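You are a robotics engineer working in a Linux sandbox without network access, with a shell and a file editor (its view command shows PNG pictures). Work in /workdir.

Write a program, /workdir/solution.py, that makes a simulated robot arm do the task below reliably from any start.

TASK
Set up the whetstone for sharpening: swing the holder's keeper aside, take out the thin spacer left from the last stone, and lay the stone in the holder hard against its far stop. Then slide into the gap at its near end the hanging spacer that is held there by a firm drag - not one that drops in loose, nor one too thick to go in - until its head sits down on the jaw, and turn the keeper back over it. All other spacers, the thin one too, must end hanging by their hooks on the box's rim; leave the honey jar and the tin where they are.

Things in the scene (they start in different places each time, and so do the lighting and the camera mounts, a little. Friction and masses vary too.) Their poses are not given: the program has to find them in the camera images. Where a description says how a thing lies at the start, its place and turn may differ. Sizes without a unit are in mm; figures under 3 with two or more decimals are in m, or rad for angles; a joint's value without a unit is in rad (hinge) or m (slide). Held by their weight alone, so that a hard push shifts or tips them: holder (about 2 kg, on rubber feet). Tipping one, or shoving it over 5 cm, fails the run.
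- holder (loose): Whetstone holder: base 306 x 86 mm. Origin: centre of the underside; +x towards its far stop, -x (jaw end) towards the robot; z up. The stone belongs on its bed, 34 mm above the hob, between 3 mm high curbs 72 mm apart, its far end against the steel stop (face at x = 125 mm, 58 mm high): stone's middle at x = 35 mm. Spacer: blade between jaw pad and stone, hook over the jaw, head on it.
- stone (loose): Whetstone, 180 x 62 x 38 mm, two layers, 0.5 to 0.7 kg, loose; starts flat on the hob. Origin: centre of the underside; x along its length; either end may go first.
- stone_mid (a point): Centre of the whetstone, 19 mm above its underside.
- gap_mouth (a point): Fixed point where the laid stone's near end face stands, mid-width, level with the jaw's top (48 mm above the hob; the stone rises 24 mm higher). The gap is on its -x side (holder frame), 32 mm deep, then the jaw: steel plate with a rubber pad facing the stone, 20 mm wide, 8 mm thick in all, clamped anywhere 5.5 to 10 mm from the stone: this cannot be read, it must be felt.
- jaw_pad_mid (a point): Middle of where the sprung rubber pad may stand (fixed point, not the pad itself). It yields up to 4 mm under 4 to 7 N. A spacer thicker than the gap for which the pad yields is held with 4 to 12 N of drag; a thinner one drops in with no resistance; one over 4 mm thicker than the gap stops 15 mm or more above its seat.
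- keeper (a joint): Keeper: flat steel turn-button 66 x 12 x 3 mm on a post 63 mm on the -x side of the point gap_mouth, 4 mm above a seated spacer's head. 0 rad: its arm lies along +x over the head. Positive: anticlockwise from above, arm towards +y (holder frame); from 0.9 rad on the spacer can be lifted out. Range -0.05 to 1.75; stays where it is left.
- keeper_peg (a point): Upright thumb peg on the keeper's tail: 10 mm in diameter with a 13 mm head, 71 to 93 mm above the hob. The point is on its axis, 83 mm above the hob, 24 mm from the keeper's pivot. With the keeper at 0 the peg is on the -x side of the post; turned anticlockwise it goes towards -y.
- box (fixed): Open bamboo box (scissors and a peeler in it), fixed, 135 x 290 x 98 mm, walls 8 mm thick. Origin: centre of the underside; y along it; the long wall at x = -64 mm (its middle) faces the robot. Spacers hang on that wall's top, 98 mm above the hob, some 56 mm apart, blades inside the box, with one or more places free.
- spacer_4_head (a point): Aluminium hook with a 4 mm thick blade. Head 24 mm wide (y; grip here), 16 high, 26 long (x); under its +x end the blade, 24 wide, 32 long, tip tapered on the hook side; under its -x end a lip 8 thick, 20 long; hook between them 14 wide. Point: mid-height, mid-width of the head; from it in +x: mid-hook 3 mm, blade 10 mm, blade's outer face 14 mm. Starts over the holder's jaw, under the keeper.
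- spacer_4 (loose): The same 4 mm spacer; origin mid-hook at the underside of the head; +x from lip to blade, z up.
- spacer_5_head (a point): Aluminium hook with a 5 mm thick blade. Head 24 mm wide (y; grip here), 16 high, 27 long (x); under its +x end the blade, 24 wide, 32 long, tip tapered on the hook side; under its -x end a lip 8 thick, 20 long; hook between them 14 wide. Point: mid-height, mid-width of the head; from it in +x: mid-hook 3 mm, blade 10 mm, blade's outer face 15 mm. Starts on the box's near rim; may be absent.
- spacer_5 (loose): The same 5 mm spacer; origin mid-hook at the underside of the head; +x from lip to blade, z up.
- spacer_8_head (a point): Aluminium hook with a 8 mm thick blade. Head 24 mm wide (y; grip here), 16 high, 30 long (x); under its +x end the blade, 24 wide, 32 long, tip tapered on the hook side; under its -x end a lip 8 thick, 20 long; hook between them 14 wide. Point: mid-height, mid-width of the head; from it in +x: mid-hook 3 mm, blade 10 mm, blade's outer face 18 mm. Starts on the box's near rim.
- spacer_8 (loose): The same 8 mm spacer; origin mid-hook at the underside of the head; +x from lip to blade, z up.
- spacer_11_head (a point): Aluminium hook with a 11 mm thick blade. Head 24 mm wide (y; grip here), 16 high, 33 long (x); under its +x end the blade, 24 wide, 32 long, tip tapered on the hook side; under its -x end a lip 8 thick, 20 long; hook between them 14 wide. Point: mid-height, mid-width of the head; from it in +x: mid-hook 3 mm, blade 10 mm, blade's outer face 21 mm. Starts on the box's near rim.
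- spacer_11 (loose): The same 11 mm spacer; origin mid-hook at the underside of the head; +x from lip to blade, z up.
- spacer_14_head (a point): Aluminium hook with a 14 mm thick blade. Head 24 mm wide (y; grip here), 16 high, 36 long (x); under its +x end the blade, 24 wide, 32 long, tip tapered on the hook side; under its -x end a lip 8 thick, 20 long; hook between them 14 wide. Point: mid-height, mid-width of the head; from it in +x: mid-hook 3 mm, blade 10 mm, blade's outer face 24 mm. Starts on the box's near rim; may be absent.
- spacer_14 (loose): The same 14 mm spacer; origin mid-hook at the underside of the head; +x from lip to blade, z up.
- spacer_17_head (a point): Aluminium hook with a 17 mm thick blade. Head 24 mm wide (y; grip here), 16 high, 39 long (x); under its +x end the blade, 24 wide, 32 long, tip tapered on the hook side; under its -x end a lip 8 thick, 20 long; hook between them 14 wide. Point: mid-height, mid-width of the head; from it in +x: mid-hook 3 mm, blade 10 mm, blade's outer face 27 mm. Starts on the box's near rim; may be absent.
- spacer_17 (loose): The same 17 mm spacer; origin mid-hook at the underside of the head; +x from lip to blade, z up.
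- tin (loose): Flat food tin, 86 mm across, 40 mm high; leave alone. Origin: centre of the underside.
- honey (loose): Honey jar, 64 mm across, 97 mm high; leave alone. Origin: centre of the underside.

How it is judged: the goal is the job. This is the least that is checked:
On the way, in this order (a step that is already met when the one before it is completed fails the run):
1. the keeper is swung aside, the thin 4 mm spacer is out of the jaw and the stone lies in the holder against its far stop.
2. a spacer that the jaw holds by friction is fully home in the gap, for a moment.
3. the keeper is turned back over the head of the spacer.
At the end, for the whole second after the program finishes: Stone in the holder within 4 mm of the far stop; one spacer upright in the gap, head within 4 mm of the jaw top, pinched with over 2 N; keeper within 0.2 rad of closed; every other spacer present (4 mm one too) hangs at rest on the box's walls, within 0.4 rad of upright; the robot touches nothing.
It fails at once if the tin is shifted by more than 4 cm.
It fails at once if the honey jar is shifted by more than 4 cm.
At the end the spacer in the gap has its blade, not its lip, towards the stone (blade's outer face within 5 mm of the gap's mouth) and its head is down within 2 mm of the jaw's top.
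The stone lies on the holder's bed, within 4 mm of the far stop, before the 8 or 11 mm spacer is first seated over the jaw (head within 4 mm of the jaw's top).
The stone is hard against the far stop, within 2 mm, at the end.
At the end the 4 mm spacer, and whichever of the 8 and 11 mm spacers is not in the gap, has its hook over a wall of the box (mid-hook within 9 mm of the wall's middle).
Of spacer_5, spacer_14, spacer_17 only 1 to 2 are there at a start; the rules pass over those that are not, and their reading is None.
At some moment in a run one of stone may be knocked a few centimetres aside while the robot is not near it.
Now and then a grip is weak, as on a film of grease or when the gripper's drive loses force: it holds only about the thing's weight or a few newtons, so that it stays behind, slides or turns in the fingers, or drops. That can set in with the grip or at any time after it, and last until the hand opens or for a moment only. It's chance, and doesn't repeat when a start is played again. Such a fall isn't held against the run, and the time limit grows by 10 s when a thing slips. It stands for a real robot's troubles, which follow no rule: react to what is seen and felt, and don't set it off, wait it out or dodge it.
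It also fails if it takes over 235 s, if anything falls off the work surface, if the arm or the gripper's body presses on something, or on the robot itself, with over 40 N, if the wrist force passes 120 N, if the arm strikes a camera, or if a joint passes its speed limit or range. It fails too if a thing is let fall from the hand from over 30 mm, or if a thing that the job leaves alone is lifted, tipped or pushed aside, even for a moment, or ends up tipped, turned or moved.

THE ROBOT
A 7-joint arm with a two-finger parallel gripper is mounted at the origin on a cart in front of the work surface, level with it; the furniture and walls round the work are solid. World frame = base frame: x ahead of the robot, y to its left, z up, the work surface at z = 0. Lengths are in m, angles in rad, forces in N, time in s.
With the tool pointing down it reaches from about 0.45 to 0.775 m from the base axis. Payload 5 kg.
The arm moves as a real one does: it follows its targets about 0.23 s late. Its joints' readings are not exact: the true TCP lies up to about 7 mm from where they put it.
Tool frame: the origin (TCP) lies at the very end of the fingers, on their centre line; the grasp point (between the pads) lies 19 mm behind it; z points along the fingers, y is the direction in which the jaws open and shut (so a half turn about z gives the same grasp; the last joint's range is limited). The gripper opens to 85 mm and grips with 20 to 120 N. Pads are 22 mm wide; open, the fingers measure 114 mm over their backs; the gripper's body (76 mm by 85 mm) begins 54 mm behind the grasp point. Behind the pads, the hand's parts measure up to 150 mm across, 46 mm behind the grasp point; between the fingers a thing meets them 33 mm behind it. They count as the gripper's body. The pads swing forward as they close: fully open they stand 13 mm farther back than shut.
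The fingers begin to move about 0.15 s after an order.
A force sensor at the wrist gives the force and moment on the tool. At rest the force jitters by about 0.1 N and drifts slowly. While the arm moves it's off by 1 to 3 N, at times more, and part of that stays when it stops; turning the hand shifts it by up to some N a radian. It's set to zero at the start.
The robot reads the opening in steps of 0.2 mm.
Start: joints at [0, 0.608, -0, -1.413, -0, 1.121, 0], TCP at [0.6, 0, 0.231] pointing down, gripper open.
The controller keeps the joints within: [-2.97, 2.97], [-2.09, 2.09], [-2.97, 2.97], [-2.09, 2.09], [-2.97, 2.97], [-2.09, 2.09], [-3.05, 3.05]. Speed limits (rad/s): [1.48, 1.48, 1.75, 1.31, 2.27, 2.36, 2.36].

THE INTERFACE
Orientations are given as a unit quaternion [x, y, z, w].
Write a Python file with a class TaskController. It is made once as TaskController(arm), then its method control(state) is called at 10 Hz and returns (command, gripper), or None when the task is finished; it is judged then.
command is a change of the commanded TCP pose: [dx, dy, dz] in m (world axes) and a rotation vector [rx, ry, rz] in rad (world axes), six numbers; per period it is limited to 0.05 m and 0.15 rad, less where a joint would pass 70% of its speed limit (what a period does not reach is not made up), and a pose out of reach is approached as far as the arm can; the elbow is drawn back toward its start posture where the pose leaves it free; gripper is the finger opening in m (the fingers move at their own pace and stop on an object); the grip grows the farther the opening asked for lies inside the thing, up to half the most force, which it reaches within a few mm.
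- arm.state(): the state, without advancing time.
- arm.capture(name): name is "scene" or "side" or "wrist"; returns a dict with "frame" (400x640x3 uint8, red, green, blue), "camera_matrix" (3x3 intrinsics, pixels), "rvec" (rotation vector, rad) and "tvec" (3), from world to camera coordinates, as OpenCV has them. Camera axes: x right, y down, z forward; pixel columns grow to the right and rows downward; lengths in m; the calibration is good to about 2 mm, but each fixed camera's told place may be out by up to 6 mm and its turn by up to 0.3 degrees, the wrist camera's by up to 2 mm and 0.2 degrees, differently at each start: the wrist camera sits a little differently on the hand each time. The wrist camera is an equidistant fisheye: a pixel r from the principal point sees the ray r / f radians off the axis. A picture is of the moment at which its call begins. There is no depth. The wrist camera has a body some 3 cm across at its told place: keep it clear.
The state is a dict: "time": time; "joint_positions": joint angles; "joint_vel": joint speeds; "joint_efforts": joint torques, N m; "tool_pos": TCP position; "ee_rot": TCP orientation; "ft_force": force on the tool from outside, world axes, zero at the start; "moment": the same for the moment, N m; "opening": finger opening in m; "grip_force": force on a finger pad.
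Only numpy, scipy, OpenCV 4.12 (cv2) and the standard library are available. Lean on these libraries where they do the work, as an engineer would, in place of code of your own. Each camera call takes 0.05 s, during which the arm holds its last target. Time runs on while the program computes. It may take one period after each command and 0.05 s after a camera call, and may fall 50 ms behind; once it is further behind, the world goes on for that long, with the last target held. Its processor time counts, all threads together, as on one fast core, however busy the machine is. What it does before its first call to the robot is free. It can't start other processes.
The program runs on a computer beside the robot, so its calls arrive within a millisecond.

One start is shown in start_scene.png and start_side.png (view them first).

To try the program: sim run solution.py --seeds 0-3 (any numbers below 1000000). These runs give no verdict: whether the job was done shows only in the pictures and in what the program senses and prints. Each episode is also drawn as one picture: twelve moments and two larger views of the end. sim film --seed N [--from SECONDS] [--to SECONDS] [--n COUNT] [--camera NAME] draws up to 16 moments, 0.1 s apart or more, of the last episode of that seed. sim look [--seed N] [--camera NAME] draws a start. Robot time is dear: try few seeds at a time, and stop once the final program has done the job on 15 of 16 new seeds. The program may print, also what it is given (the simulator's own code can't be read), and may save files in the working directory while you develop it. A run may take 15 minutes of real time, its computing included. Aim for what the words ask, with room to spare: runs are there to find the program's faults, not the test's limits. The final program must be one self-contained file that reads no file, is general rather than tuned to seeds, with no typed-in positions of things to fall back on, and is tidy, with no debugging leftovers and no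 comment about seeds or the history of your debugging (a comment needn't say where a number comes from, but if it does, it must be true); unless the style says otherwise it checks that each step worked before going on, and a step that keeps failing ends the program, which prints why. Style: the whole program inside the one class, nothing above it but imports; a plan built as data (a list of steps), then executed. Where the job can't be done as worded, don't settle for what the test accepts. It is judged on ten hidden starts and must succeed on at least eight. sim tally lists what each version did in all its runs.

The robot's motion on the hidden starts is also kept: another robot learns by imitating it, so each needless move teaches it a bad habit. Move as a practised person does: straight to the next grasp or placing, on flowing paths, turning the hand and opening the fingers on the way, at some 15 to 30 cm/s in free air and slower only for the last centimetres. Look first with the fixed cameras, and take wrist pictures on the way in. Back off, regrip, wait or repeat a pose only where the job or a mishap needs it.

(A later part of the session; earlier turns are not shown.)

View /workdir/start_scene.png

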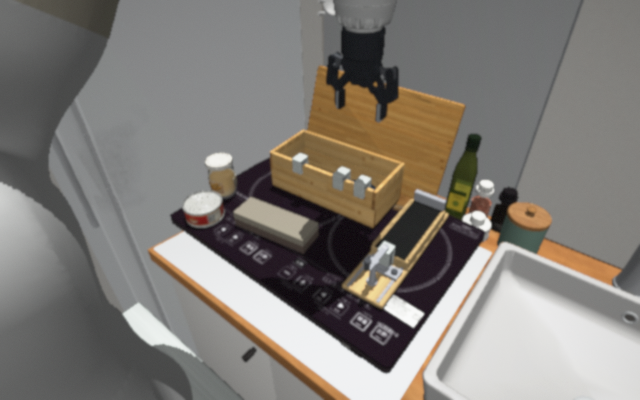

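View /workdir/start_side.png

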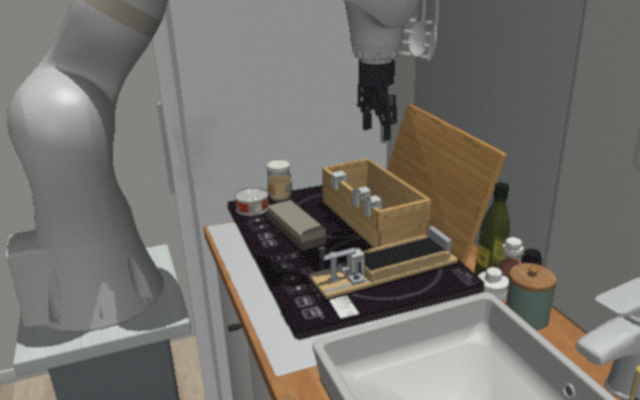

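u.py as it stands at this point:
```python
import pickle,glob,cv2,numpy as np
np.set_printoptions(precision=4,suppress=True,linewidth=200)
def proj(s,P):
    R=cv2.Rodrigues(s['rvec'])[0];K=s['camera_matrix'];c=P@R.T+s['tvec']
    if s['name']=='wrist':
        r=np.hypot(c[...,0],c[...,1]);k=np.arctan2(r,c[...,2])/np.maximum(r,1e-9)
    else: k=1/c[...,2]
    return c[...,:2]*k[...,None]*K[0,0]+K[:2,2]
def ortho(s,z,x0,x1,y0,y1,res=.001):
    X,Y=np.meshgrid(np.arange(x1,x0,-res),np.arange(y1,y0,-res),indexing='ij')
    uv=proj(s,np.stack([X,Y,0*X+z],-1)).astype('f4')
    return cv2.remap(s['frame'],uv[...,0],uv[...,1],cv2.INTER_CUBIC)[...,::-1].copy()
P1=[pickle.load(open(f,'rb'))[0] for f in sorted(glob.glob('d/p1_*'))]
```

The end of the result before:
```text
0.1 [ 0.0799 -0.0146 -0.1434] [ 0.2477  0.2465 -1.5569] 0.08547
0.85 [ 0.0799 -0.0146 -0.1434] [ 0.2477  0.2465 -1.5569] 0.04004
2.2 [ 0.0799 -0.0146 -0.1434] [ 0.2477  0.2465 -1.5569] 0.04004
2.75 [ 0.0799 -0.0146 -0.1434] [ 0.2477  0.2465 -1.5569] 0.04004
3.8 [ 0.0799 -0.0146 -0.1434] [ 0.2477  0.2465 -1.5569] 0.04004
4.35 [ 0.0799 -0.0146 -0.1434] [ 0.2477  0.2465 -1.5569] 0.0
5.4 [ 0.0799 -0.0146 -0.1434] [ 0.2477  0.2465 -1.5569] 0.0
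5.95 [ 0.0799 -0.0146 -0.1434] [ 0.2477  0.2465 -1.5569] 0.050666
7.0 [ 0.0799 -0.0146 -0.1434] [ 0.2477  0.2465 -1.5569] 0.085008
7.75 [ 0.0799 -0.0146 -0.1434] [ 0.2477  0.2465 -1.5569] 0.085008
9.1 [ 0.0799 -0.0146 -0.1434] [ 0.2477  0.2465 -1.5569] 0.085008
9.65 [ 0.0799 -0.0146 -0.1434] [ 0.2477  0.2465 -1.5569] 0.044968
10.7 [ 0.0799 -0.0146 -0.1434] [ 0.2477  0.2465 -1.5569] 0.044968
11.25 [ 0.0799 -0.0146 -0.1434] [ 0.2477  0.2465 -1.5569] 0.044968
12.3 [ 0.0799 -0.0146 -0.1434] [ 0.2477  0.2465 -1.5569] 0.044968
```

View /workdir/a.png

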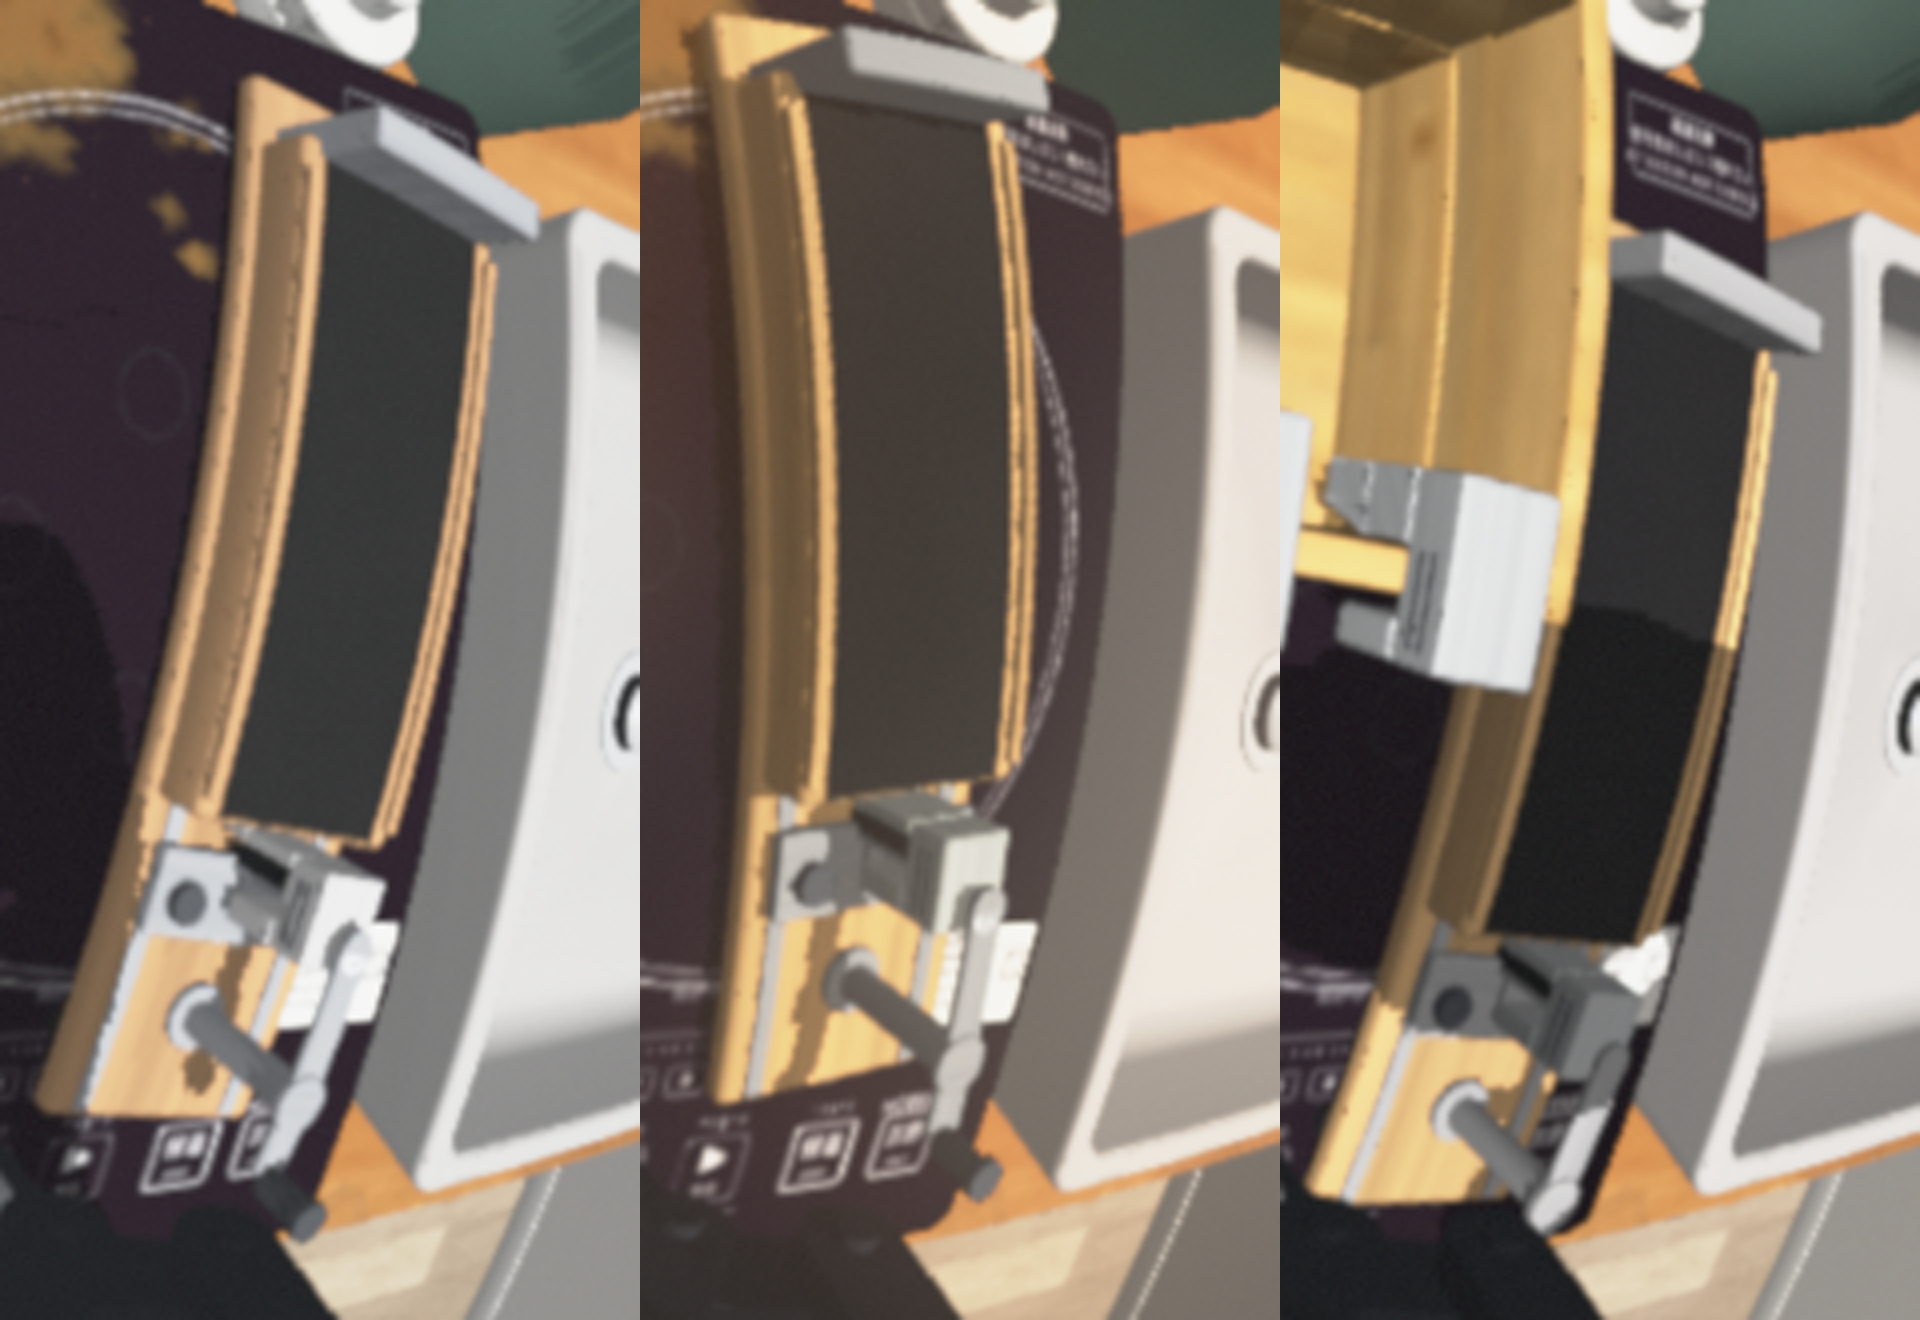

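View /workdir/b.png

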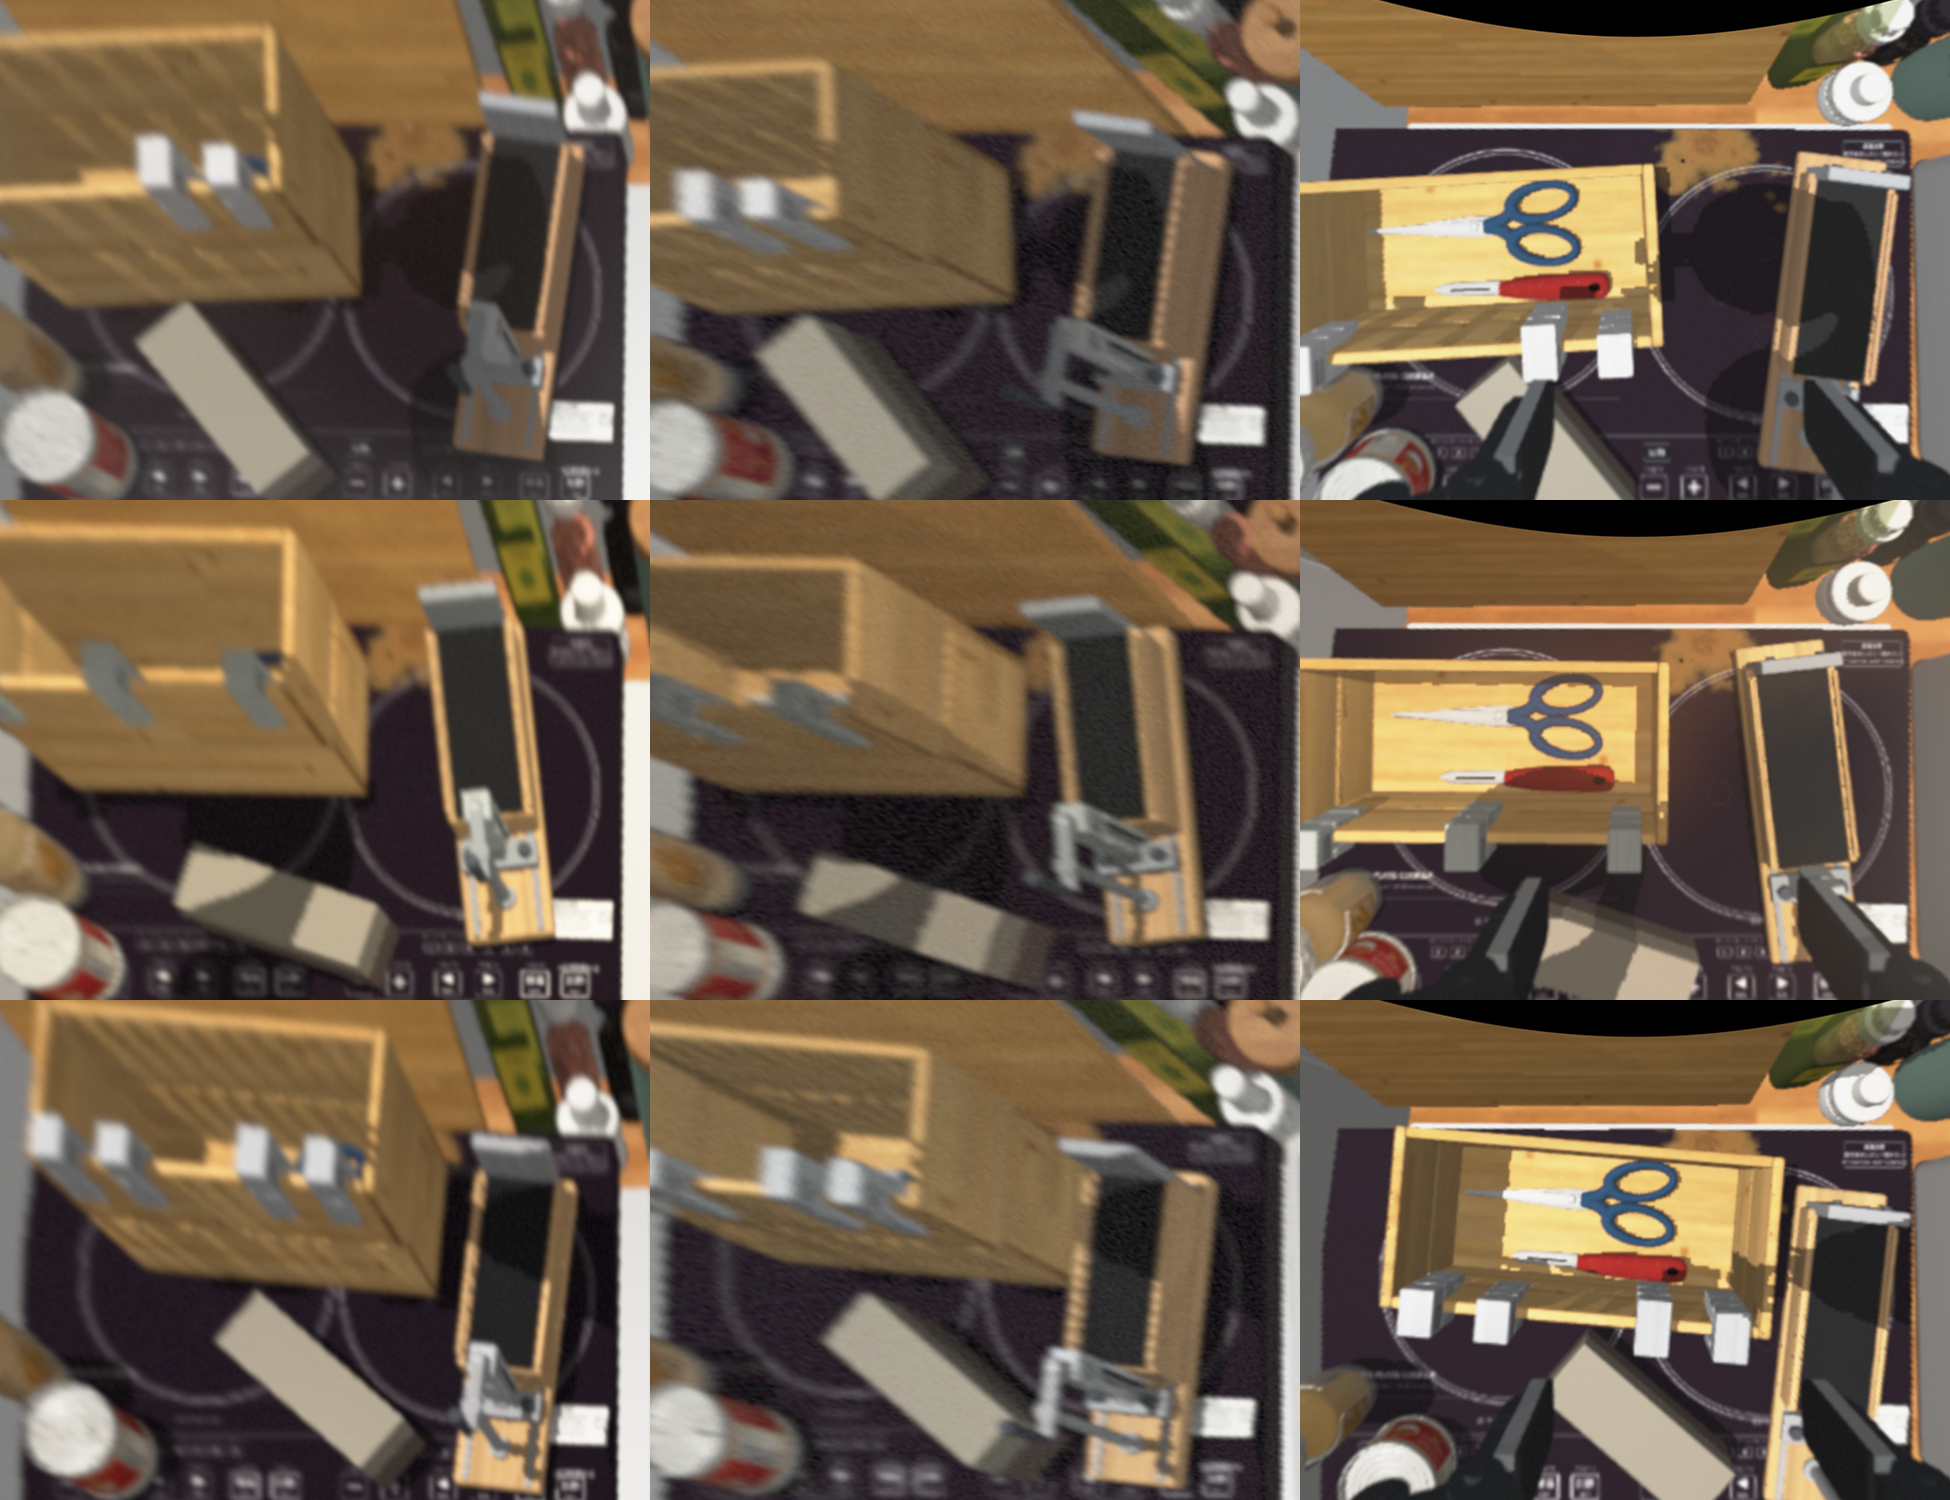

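```bash
cd /workdir; cat > v3.py <<'E'
from u import *
S=P1[1]
def oh(s,pose,z,x0,x1,y0,y1,res):
    X,Y=np.meshgrid(np.arange(x1,x0,-res),np.arange(y1,y0,-res),indexing='ij')
    c,sn=np.cos(pose[2]),np.sin(pose[2])
    uv=proj(s,np.stack([pose[0]+c*X-sn*Y,pose[1]+sn*X+c*Y,0*X+z],-1)).astype('f4')
    im=cv2.remap(s['frame'],uv[...,0],uv[...,1],cv2.INTER_CUBIC)[...,::-1].copy()
    for x in np.arange(-.16,.17,.01):
        r=int((x1-x)/res);cv2.line(im,(0,r),(12,r),(0,255,0));cv2.putText(im,str(round(x*1000)),(14,r+4),0,.35,(0,255,0))
    for y in np.arange(-.05,.051,.01):
        r=int((y1-y)/res);cv2.line(im,(r,0),(r,12),(0,255,0));cv2.line(im,(r,600),(r,612),(0,255,0))
    return im
pose=(.557,-.182,.125)
cv2.imwrite('a.png',np.hstack([oh(S[i],pose,z,-.17,.17,-.06,.06,.00025) for i,z in ((4,.034),(10,.034),(4,.014),(10,.058))]))
E
python3 v3.py
```

View /workdir/a.png

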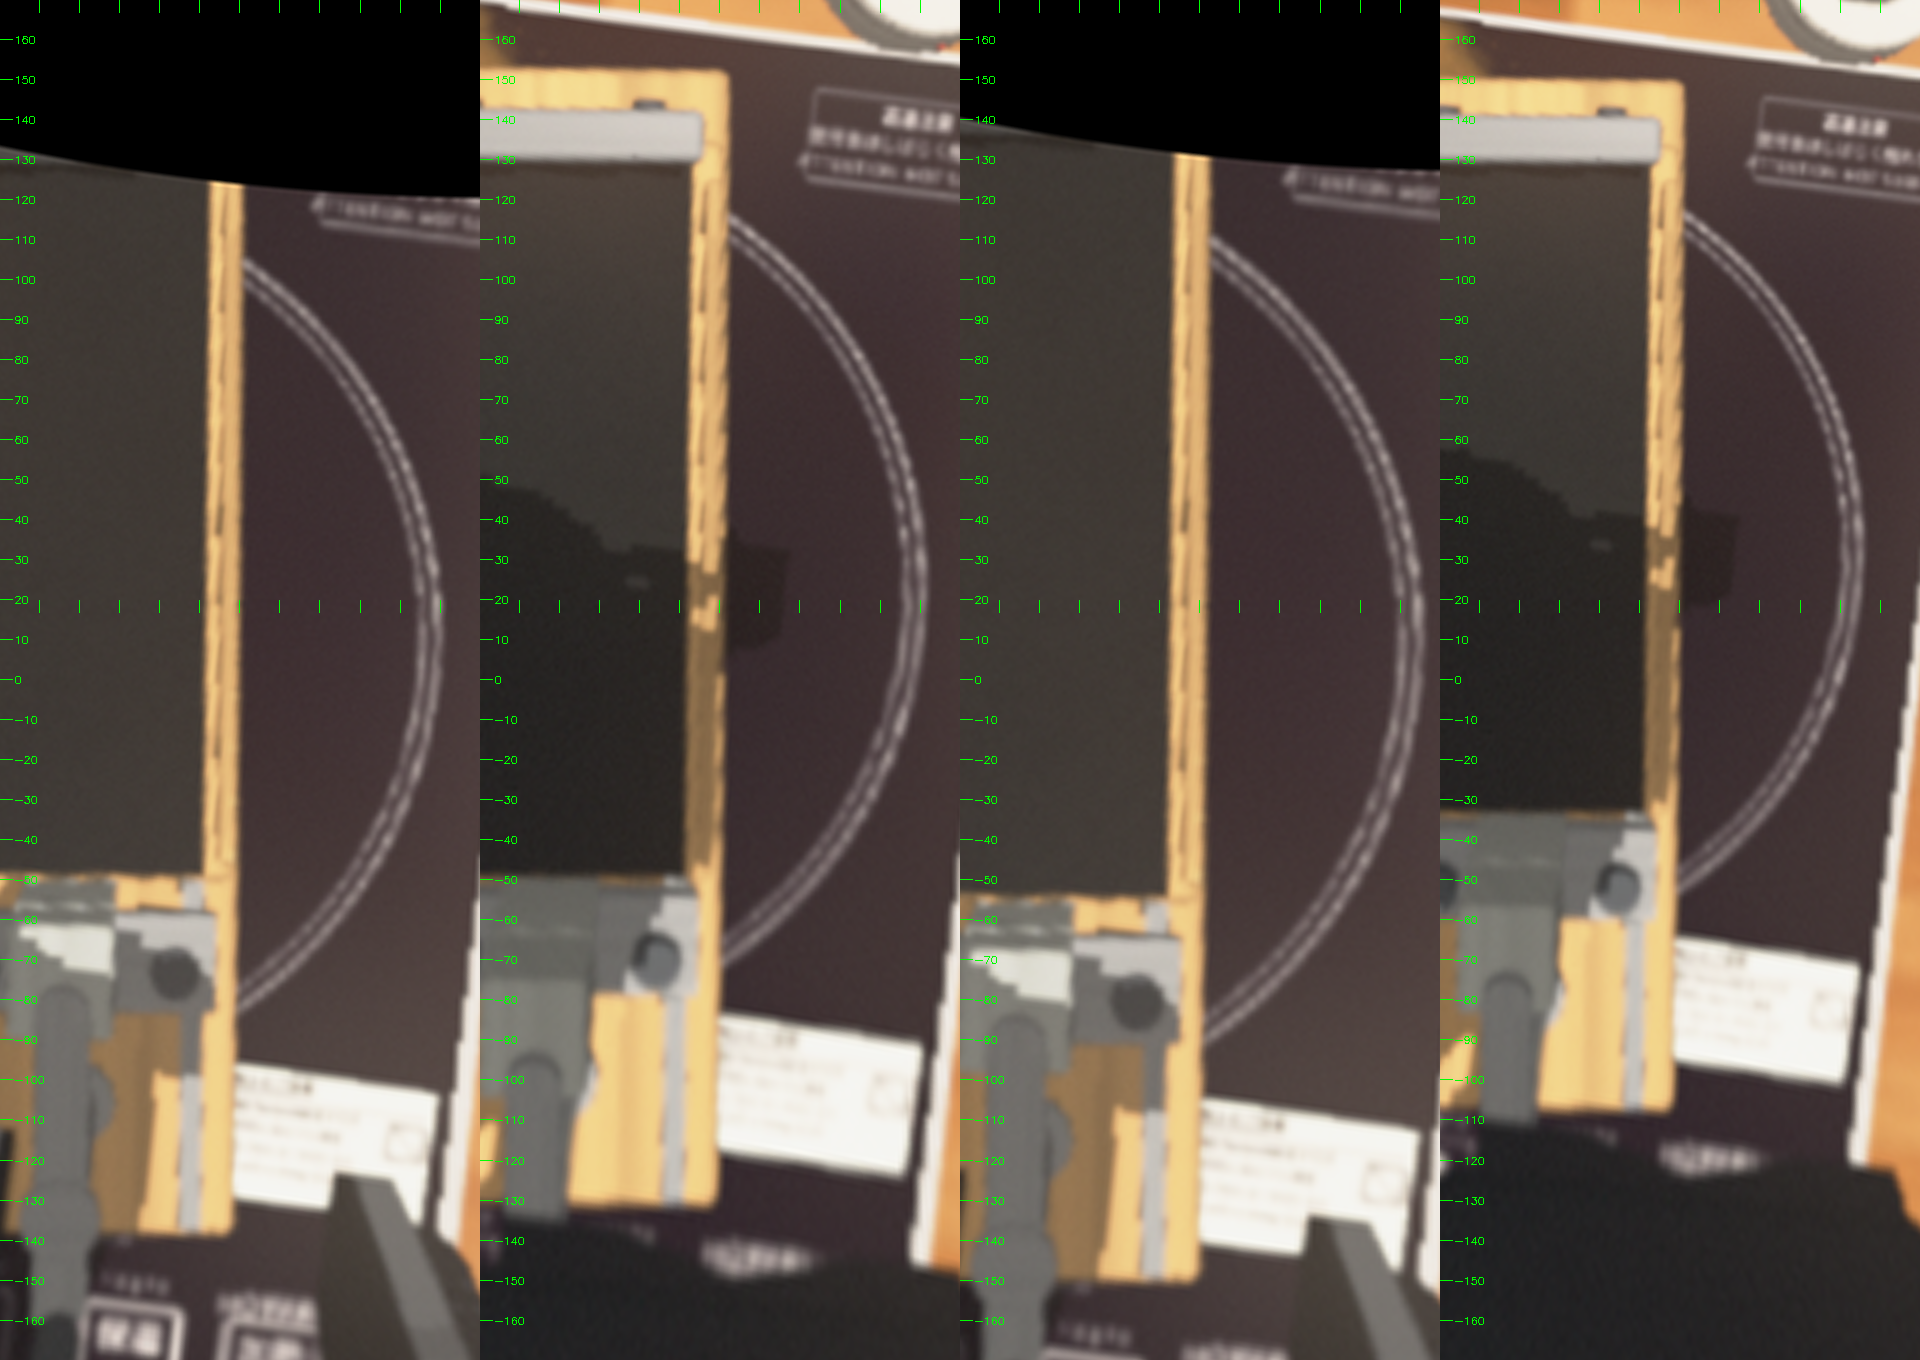

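```bash
cd /workdir; cat > vis.py <<'E'
import cv2
import numpy as np
from scipy.ndimage import map_coordinates
from scipy.signal import find_peaks
from scipy.spatial.transform import Rotation


class Vision:
    DARK, WOOD, METAL, STONE, HAND = range(5)
    ALBEDO = np.array([0.15, 0.75, 0.9, 0.75, 0.15])
    HOLDER = [(-153, 153, -43, 43, 3, 12, WOOD), (-53, 125, -39, 39, 12, 33.9, WOOD),
              (-53, 125, -32, 32, 33, 34, DARK), (125, 137, -36, 36, 12, 58, METAL),
              (-48, 120, 36, 39, 33.9, 37, WOOD), (-48, 120, -39, -36, 33.9, 37, WOOD)]
    BOX = [(-67.5, -59.5, -145, 145, 0, 98, WOOD), (59.5, 67.5, -145, 145, 0, 98, WOOD),
           (-59.5, 59.5, -145, -137, 0, 98, WOOD), (-59.5, 59.5, 137, 145, 0, 98, WOOD),
           (-59.5, 59.5, -137, 137, 0, 8, WOOD)]
    WHETSTONE = [(-90, 90, -31, 31, 0, 38, STONE)]

    @classmethod
    def spacer_parts(cls, t):
        return [(-15, 7 + t, -12, 12, 0, 16, cls.METAL), (-15, -7, -12, 12, -20, 0, cls.METAL),
                (7, 7 + t, -12, 12, -18, 0, cls.METAL), (5 + t, 7 + t, -12, 12, -32, -18, cls.METAL)]

    @staticmethod
    def frame(x=0.0, y=0.0, z=0.0, yaw=0.0):
        c, s = np.cos(yaw), np.sin(yaw)
        return np.array([[c, -s, 0, x], [s, c, 0, y], [0, 0, 1, z], [0, 0, 0, 1.0]])

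    @staticmethod
    def apply(pose, points):
        return np.asarray(points) @ pose[:3, :3].T + pose[:3, 3]

    @staticmethod
    def heading(pose):
        return np.arctan2(pose[1, 0], pose[0, 0])

    @staticmethod
    def setback(opening):
        return 0.013 * (max(opening - 0.009, 0.0) / 0.076) ** 2

    def hand_pose(self, state):
        pose = np.eye(4)
        pose[:3, :3] = Rotation.from_quat(state["ee_rot"]).as_matrix() * [1, -1, -1]
        pose[:3, 3] = state["tool_pos"]
        return pose

    def make_view(self, name, shot, state):
        rgb = shot["frame"].astype(np.float32)
        rot = cv2.Rodrigues(np.asarray(shot["rvec"], float))[0]
        k = shot["camera_matrix"]
        half, tip = state["opening"] * 500, self.setback(state["opening"]) * 1000
        hand = [(-40, 40, -45, 45, 76, 300, self.HAND)]
        for side in (-1, 1):
            hand += [(-12, 12, *sorted((side * half, side * (half + 9))), tip - 1, tip + 40, self.HAND),
                     (-9, 9, *sorted((side * half, side * (half + 17))), tip + 4, tip + 40, self.HAND),
                     (-19, 19, *sorted((side * max(half - 3, 0), side * 75)), tip + 40, 100, self.HAND)]
        return dict(fisheye=name == "wrist", rot=rot, eye=-rot.T @ np.ravel(shot["tvec"]), f=k[0, 0], c=k[:2, 2],
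                    rgb=rgb, light=cv2.transform(rgb, np.full((1, 3), 1 / 3)), warm=rgb[..., 0] - rgb[..., 2],
                    hand=(self.hand_pose(state), hand))

    @staticmethod
    def project(view, points):
        p = (points - view["eye"]) @ view["rot"].T
        if view["fisheye"]:
            r = np.maximum(np.hypot(p[..., 0], p[..., 1]), 1e-9)
            scale = np.arctan2(r, p[..., 2]) / r
        else:
            scale = 1 / p[..., 2]
        return p[..., :2] * (view["f"] * scale)[..., None] + view["c"]

    @staticmethod
    def rays(view, pixels):
        m = (pixels - view["c"]) / view["f"]
        r = np.maximum(np.linalg.norm(m, axis=-1, keepdims=True), 1e-9)
        angle = r if view["fisheye"] else np.arctan(r)
        return np.concatenate([m / r * np.sin(angle), np.cos(angle)], -1) @ view["rot"]

    @staticmethod
    def sample(image, pixels):
        uv = pixels.astype(np.float32)
        return cv2.remap(image, uv[..., 0], uv[..., 1], cv2.INTER_LINEAR)

    def cast(self, view, pixels, bodies):
        """Depth, material and expected brightness of what the models show at these pixels."""
        rays = self.rays(view, pixels)
        depth = np.full(len(rays), np.inf)
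        material = np.zeros(len(rays), int)
        facing = np.ones(len(rays))
        for pose, parts in bodies:
            parts = np.array(parts, float)
            eye = (view["eye"] - pose[:3, 3]) @ pose[:3, :3]
            inverse = 1 / ((rays @ pose[:3, :3]).T[:, None, :] + 1e-12)
            a = (parts[:, 0:6:2] / 1000 - eye).T[..., None] * inverse
            b = (parts[:, 1:6:2] / 1000 - eye).T[..., None] * inverse
            enter = np.minimum(a, b)
            near = enter.max(0)
            near[(near > np.maximum(a, b).min(0)) | (near < 0)] = np.inf
            hit = np.flatnonzero(near.min(0) < depth)
            part = near[:, hit].argmin(0)
            depth[hit], material[hit] = near[part, hit], parts[part, 6]
            facing[hit] = np.abs(pose[2, enter[:, part, hit].argmax(0)])
        return depth, material, self.ALBEDO[material] * (0.55 + 0.45 * facing)

    @staticmethod
    def outline(parts, spacing):
        """Points along the edges of the parts, with the edges' directions."""
        points, along = [], []
        for part in parts:
            limits = np.reshape(part[:6], (3, 2)) / 1000
            for axis in range(3):
                low, high = limits[axis] + [0.0015, -0.0015]
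                if high - low < 0.003:
                    continue
                grid = list(limits)
                grid[axis] = np.linspace(low, high, int((high - low) / spacing) + 2)
                points.append(np.stack(np.meshgrid(*grid), -1).reshape(-1, 3))
                along.append(np.tile(np.eye(3)[axis], (len(points[-1]), 1)))
        return np.vstack(points), np.vstack(along)

    def edges(self, view, pose, parts, others, spacing, reach):
        """For every edge point that should show: how strong an edge of the expected kind the picture
        has at each offset across it, and how far each pose parameter would move it."""
        local, along = self.outline(parts, spacing)
        world = self.apply(pose, local)
        pixels = self.project(view, world)
        bodies = [(pose, parts), view["hand"], *others]
        keep = np.all((pixels > reach + 2) & (pixels < np.array([637, 397]) - reach), 1)
        keep[keep] = (self.cast(view, pixels[keep], bodies)[0]
                      > np.linalg.norm(world[keep] - view["eye"], axis=1) - 0.0005)
        local, along, world, pixels = local[keep], along[keep], world[keep], pixels[keep]
        slope = np.stack([self.project(view, world + 1e-4 * pose[:3, i]) - pixels for i in range(3)], 1) / 1e-4
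        normal = np.einsum("ni,nij->nj", along, slope)[:, ::-1] * [1, -1]
        normal /= np.linalg.norm(normal, axis=1, keepdims=True) + 1e-9
        probes = pixels + np.array([-1.8, -0.3, 0.3, 1.8])[:, None, None] * normal
        _, material, shade = (a.reshape(4, -1) for a in self.cast(view, probes.reshape(-1, 2), bodies))
        wood = (material == self.WOOD).astype(float)
        by_colour = wood[1] != wood[2]
        expected = np.where(by_colour, wood, np.log(shade) * 2)
        step = expected[2] - expected[1]
        keep = ((np.abs(step) > 0.8) & (np.abs(expected[3] - expected[0] - step) < 0.4)
                & np.all(material != self.HAND, 0))
        if not keep.any():
            return np.zeros((0, 4 * reach + 1)), np.zeros((0, 7))
        local, slope, pixels, normal, by_colour, step = (
            a[keep] for a in (local, slope, pixels, normal, by_colour, step))
        line = pixels[:, None] + np.arange(-2 * reach - 2, 2 * reach + 3)[:, None] / 2 * normal[:, None]
        profile = np.where(by_colour[:, None], self.sample(view["warm"], line), self.sample(view["light"], line))
        shift = np.einsum("nij,nj->ni", slope, normal)
        jacobian = np.c_[shift, np.cross(local, shift), shift[:, 0] * (local[:, 0] > 0.0075)]
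        self.dbg = (pixels, normal, by_colour, local)
        return (profile[:, 4:] - profile[:, :-4]) * np.sign(step)[:, None], jacobian

    def fit(self, views, pose, parts, others, sigma, spacing=0.008, reach=4):
        """Move a model onto the edges in the pictures. sigma: doubt in the body's x, y, z, its turns about
        them and its blade's thickness. Returns pose, share of edges found, added thickness, its variance."""
        sigma = np.array(sigma, float) + 1e-7
        found = [self.edges(view, pose, parts, others, spacing, reach) for view in views]
        response, jacobian = (np.vstack(a) for a in zip(*found))
        if len(response) < 12:
            return pose, 0.0, 0.0, 1.0
        rows, last = np.arange(len(response)), response.shape[1] - 1
        merit = np.clip(response, 0, None)
        merit = (merit / (merit + 25)).astype(np.float32)
        merit[:, [0, -1]] = 0
        scaled = jacobian * sigma
        best = np.zeros(7)
        for spread in (1.0, 0.5, 0.25):
            trials = best + spread * self.SCATTER
            column = np.clip(trials @ (2 * scaled.T) + last / 2 + 0.5, 0, last).astype(np.int32)
            best = trials[np.argmax(merit[rows, column].mean(1) - 0.004 * (trials ** 2).sum(1))]
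        for window in (4, 3, 2):
            centre = np.rint(2 * scaled @ best + last / 2).astype(int)
            near = np.clip(centre[:, None] + np.arange(-window, window + 1), 1, last - 1)
            peak = near[rows, response[rows[:, None], near].argmax(1)]
            left, top, right = (response[rows, peak + i] for i in (-1, 0, 1))
            offset = (peak - last / 2 + 0.5 * (right - left) / np.maximum(2 * top - left - right, 1e-3)) / 2
            trust = np.clip((top - 6) / 14, 0, 1) * (top >= np.maximum(left, right))
            for _ in range(3):
                weight = trust / (1 + ((offset - scaled @ best) / 0.5) ** 2) * 0.7
                information = scaled.T @ (scaled * weight[:, None]) + np.eye(7)
                best = np.linalg.solve(information, scaled.T @ (weight * offset))
        self.res = (offset - scaled @ best, trust, offset)
        support = np.mean(trust * (np.abs(offset - scaled @ best) < 1.0))
        change = best * sigma
        move = np.eye(4)
        move[:3, :3], move[:3, 3] = Rotation.from_rotvec(change[3:6]).as_matrix(), change[:3]
        return pose @ move, support, change[6], np.linalg.inv(information)[6, 6] * sigma[6] ** 2

    from scipy.stats import qmc, norm
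    SCATTER = np.vstack([np.zeros(7), norm.ppf(qmc.Halton(7, scramble=False).random(600)[1:])])

    def likeness(self, view, material):
        light = view["light"]
        tint = view["warm"] / (3 * light + 30)
        ramp = lambda v, a, b: np.clip((v - a) / (b - a), 0, 1)
        if material == self.WOOD:
            return ramp(tint, 0.09, 0.14)
        if material == self.METAL:
            return ramp(tint, 0.07, 0.04) * ramp(light, 55, 75)
        green = (view["rgb"][..., 1] - view["rgb"][..., 2]) / (3 * light + 30)
        return ramp(tint, 0.15, 0.11) * ramp(green, 0.008, 0.022) * ramp(light, 45, 65) * ramp(light, 235, 215)

    AREA, CELL = (0.28, 0.86, -0.36, 0.42), 0.005

    def floor_map(self, view, image, z):
        x0, x1, y0, y1 = self.AREA
        grid = np.stack(np.meshgrid(np.arange(x0, x1, self.CELL), np.arange(y0, y1, self.CELL), [z], indexing="ij"), -1)
        return self.sample(image, self.project(view, grid[:, :, 0]))

    def search(self, evidence, patches, yaws):
        """Best place and turn for a pattern of weighted rectangles in a map of the work surface."""
        n = int(max(np.hypot(max(map(abs, p[:2])), max(map(abs, p[2:4]))) for p in patches) / 1000 / self.CELL) + 1
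        u, v = np.mgrid[-n:n + 1, -n:n + 1] * self.CELL * 1000
        best = (-np.inf, None)
        for yaw in yaws:
            x, y = u * np.cos(yaw) + v * np.sin(yaw), v * np.cos(yaw) - u * np.sin(yaw)
            kernel = np.zeros(u.shape, np.float32)
            for x0, x1, y0, y1, weight in patches:
                kernel[(x >= x0) & (x <= x1) & (y >= y0) & (y <= y1)] = weight
            kernel /= np.where(kernel > 0, kernel[kernel > 0].sum(), -kernel[kernel < 0].sum())
            _, score, _, (j, i) = cv2.minMaxLoc(cv2.filter2D(evidence, -1, kernel, borderType=cv2.BORDER_CONSTANT))
            if score > best[0]:
                best = score, self.frame(self.AREA[0] + i * self.CELL, self.AREA[2] + j * self.CELL, 0, yaw)
        return best

    def hull(self, views, material, heights):
        images = [self.likeness(view, material) for view in views]
        return np.min([self.floor_map(v, image, z) for v, image in zip(views, images) for z in heights], 0)
E
cat > t1.py <<'E'
from u import *
from vis import Vision
import time
V=Vision()
D=[pickle.load(open(f,'rb')) for f in sorted(glob.glob('d/s0_*'))]
out=[]
def ps(T): return np.r_[T[:3,3]*1000,np.degrees(V.heading(T))].round(1)
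for d in D:
    vs=[V.make_view(n,d[n],d['state']) for n in ('scene','side','wrist')]
    t=time.time()
    eb=V.hull(vs[:2],V.WOOD,(.01,.09)); eb=np.minimum(eb,V.hull(vs[2:],V.WOOD,(.09,)))
    sb,B=V.search(eb,[(-85,85,-165,165,-1),(-67,67,-145,145,1)],np.arange(-.6,.61,.06))
    eh=np.mean([V.hull([v],V.WOOD,(.034,)) for v in vs],0)
    sh,H=V.search(eh,[(-50,120,-40,40,1),(-50,120,-30,30,-1),(-160,120,55,65,-1),(-160,120,-75,-62,-1),(-140,-95,-40,-15,1)],np.arange(-.6,.61,.04))
    es=V.hull(vs[:2],V.STONE,(.036,))
    ss,S=V.search(es,[(-105,105,-46,46,-1),(-90,90,-31,31,1)],np.arange(0,np.pi,.1))
    print(round(time.time()-t,3),'box',round(sb,2),ps(B),'holder',round(sh,2),ps(H),'stone',round(ss,2),ps(S))
    for nm,T,parts,oth in (('box',B,V.BOX,[]),('holder',H,V.HOLDER,[(B,V.BOX)]),('stone',S,V.WHETSTONE,[(B,V.BOX),(H,V.HOLDER)])):
        for v in vs:
            t=time.time()
            T1,s1,_,_=V.fit([v],T,parts,oth,[.005,.005,0,0,0,.04,0],reach=10)
            T2,s2,_,_=V.fit([v],T1,parts,oth,[.002,.002,.002*v['fisheye'],0,0,.01,0])
            print('   ',nm,ps(T1),round(s1,2),ps(T2),round(s2,2),round(time.time()-t,3))
    out.append(np.hstack([eb,eh,es])[::-1,::-1])
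cv2.imwrite('a.png',cv2.resize(np.vstack([np.hstack(out[i:i+2]) for i in (0,2,4)])*255,None,fx=2,fy=2))
E
OMP_NUM_THREADS=1 python3 t1.py
```

View /workdir/a.png

```text
1.388 box 0.47 [720.   65.    0.   -3.4] holder 0.44 [ 525.  -150.     0.     4.6] stone 0.78 [420.   45.    0.   68.8]
    box [729.7  61.6   0.   -3. ] 0.05 [730.5  61.4   0.   -2.9] 0.05 0.06
    box [719.9  68.8   0.   -3.1] 0.08 [719.8  69.1   0.   -3.1] 0.09 0.057
    box [720.9  63.7  -0.    0.2] 0.08 [720.5  63.1   0.3   0. ] 0.08 0.05
    holder [ 521.6 -152.4   -0.     5.9] 0.49 [ 521.5 -152.5   -0.     6. ] 0.49 0.058
    holder [ 520.4 -156.    -0.     5.4] 0.39 [ 520.4 -156.1   -0.     5.3] 0.39 0.063
    holder [ 525.8 -144.8    0.     6.8] 0.52 [ 525.5 -144.6    1.4    7. ] 0.55 0.049
    stone [419.3  44.3   0.   70.8] 0.71 [419.3  44.3   0.   70.8] 0.67 0.024
    stone [418.7  38.2  -0.   71.3] 0.82 [418.9  37.4  -0.   71.2] 0.87 0.019
    stone [420.   45.    0.   68.8] 0.0 [420.   45.    0.   68.8] 0.0 0.008
1.222 box 0.44 [620.  110.    0.   -6.9] holder 0.51 [ 490.  -140.     0.    -2.3] stone 0.63 [415.   85.    0.   97.4]
    box [617.6 110.1  -0.   -4.2] 0.63 [617.6 110.   -0.   -4.1] 0.63 0.059
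    box [617.9 102.7  -0.   -3.8] 0.66 [618.2 102.4  -0.   -3.6] 0.68 0.047
    box [618.5 116.    0.   -3.6] 0.59 [618.3 115.8   0.9  -3.6] 0.71 0.054
    holder [ 490.7 -143.4    0.     0.8] 0.48 [ 490.9 -143.2    0.     0.7] 0.48 0.063
    holder [ 492.1 -147.3   -0.     0.1] 0.33 [ 493.2 -147.1   -0.     0.1] 0.33 0.058
    holder [ 487.8 -139.2    0.     0.6] 0.43 [ 487.5 -139.2    0.9    0.7] 0.43 0.053
    stone [414.8  89.9   0.   99.6] 0.59 [414.6  89.9   0.   99.7] 0.63 0.026
    stone [416.2  81.2  -0.   99.4] 0.59 [416.4  80.8  -0.   99.4] 0.59 0.027
    stone [415.   85.    0.   97.4] 0.0 [415.   85.    0.   97.4] 0.0 0.007
1.273 box 0.4 [725.  15.   0.  -0.] holder 0.49 [ 535.  -170.     0.    -9.2] stone 0.71 [425.   90.    0.   40.1]
    box [728.3  15.9   0.    1.3] 0.09 [728.5  15.9   0.    1.4] 0.1 0.052
    box [736.2  14.9   0.    1.4] 0.17 [737.3  14.9   0.    1.4] 0.16 0.051
    box [719.5  13.1  -0.    0.8] 0.05 [719.3  13.   -0.3   1.1] 0.05 0.045
    holder [ 544.8 -173.     0.    -8.2] 0.52 [ 545.1 -172.9    0.    -8.3] 0.55 0.057
    holder [ 539.6 -172.5   -0.    -8.6] 0.65 [ 539.8 -172.3   -0.    -8.6] 0.68 0.063
    holder [ 541.8 -167.4   -0.    -7.3] 0.53 [ 542.9 -167.2    0.1   -7.2] 0.6 0.048
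    stone [423.8  92.4   0.   39. ] 0.63 [423.8  92.3   0.   39. ] 0.63 0.024
    stone [419.9  89.   -0.   39.4] 0.8 [419.6  89.1  -0.   39.3] 0.82 0.023
    stone [420.4  93.9   0.   40.9] 0.32 [420.2  94.1   0.2  40.9] 0.42 0.015
1.171 box 0.44 [750.  150.    0.  -10.3] holder 0.56 [ 510.  -170.     0.    -6.9] stone 0.79 [445.   15.    0.   51.6]
    box [766.1 146.    0.   -6.9] 0.22 [767.3 145.7   0.   -6.5] 0.26 0.062
    box [755.8 147.5   0.  -10.5] 0.07 [757.  147.3   0.  -10.6] 0.09 0.057
    box [757.2 149.1  -0.  -10.7] 0.04 [757.4 149.3   0.  -10.8] 0.04 0.047
    holder [ 508.7 -169.4   -0.    -6.7] 0.54 [ 508.8 -169.3   -0.    -6.8] 0.53 0.069
    holder [ 517.7 -163.5    0.    -6.5] 0.64 [ 517.8 -163.2    0.    -6.5] 0.69 0.066
    holder [ 511.  -169.7    0.    -6.1] 0.56 [ 511.1 -169.4    0.7   -6.1] 0.58 0.053
    stone [441.8  11.9  -0.   49.1] 0.89 [441.7  12.    0.   49.1] 0.89 0.022
    stone [447.9  18.    0.   49.6] 0.8 [448.1  18.1   0.   49.5] 0.82 0.025
    stone [442.3  12.8   0.   49.6] 0.55 [442.2  12.9  -0.   49.5] 0.61 0.017
1.27 box 0.39 [755.   25.    0.  -13.8] holder 0.58 [ 545.  -160.     0.    -4.6] stone 0.63 [415.   65.    0.  103.1]
    box [755.4  29.3   0.  -12.8] 0.08 [755.4  29.2   0.  -12.7] 0.07 0.056
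    box [754.6  24.8   0.  -13.3] 0.04 [754.4  24.9  -0.  -13.3] 0.05 0.055
    box [755.8  22.7   0.  -13.1] 0.1 [755.3  23.    0.  -12.9] 0.08 0.033
    holder [ 554.  -164.6   -0.    -3.7] 0.66 [ 555.1 -164.5   -0.    -3.8] 0.75 0.058
    holder [ 552.2 -156.9    0.    -4.4] 0.54 [ 552.4 -156.7    0.    -4.4] 0.63 0.054
    holder [ 552.9 -161.3    0.    -3.4] 0.66 [ 552.7 -161.1    0.2   -3.3] 0.67 0.055
    stone [413.6  64.4   0.  101.9] 0.62 [413.6  64.4   0.  101.8] 0.61 0.03
    stone [411.7  68.6   0.  101.1] 0.6 [411.5  69.2   0.  101. ] 0.59 0.029
    stone [415.   65.    0.  103.1] 0.0 [415.   65.    0.  103.1] 0.0 0.009
1.28 box 0.47 [730.   45.    0.   -3.4] holder 0.47 [ 545.  -180.     0.    -9.2] stone 0.69 [480.   15.    0.   85.9]
    box [729.9  41.1  -0.   -2.8] 0.08 [730.2  40.9  -0.   -2.8] 0.08 0.058
    box [731.9  44.9   0.   -3.7] 0.09 [731.9  44.7  -0.   -3.6] 0.09 0.059
    box [727.6  45.5  -0.   -4.7] 0.12 [727.2  45.   -2.2  -4.8] 0.17 0.052
    holder [ 552.2 -182.8   -0.    -6.8] 0.66 [ 552.6 -182.5   -0.    -6.9] 0.72 0.068
    holder [ 549.8 -185.4   -0.    -7.7] 0.51 [ 550.4 -185.7   -0.    -7.6] 0.56 0.064
    holder [ 553.  -178.7    0.    -6.2] 0.65 [ 553.  -178.3    0.3   -6.1] 0.69 0.06
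    stone [477.8  16.4   0.   83.7] 0.62 [478.   16.4   0.   83.7] 0.62 0.03
    stone [477.6  11.6  -0.   83.7] 0.53 [477.5  10.9  -0.   83.5] 0.56 0.027
    stone [480.1  18.7  -0.   83.8] 0.46 [479.8  19.2  -0.9  83.7] 0.52 0.022
[ WARN:0@14.031] global loadsave.cpp:1063 imwrite_ Unsupported depth image for selected encoder is fallbacked to CV_8U.
```

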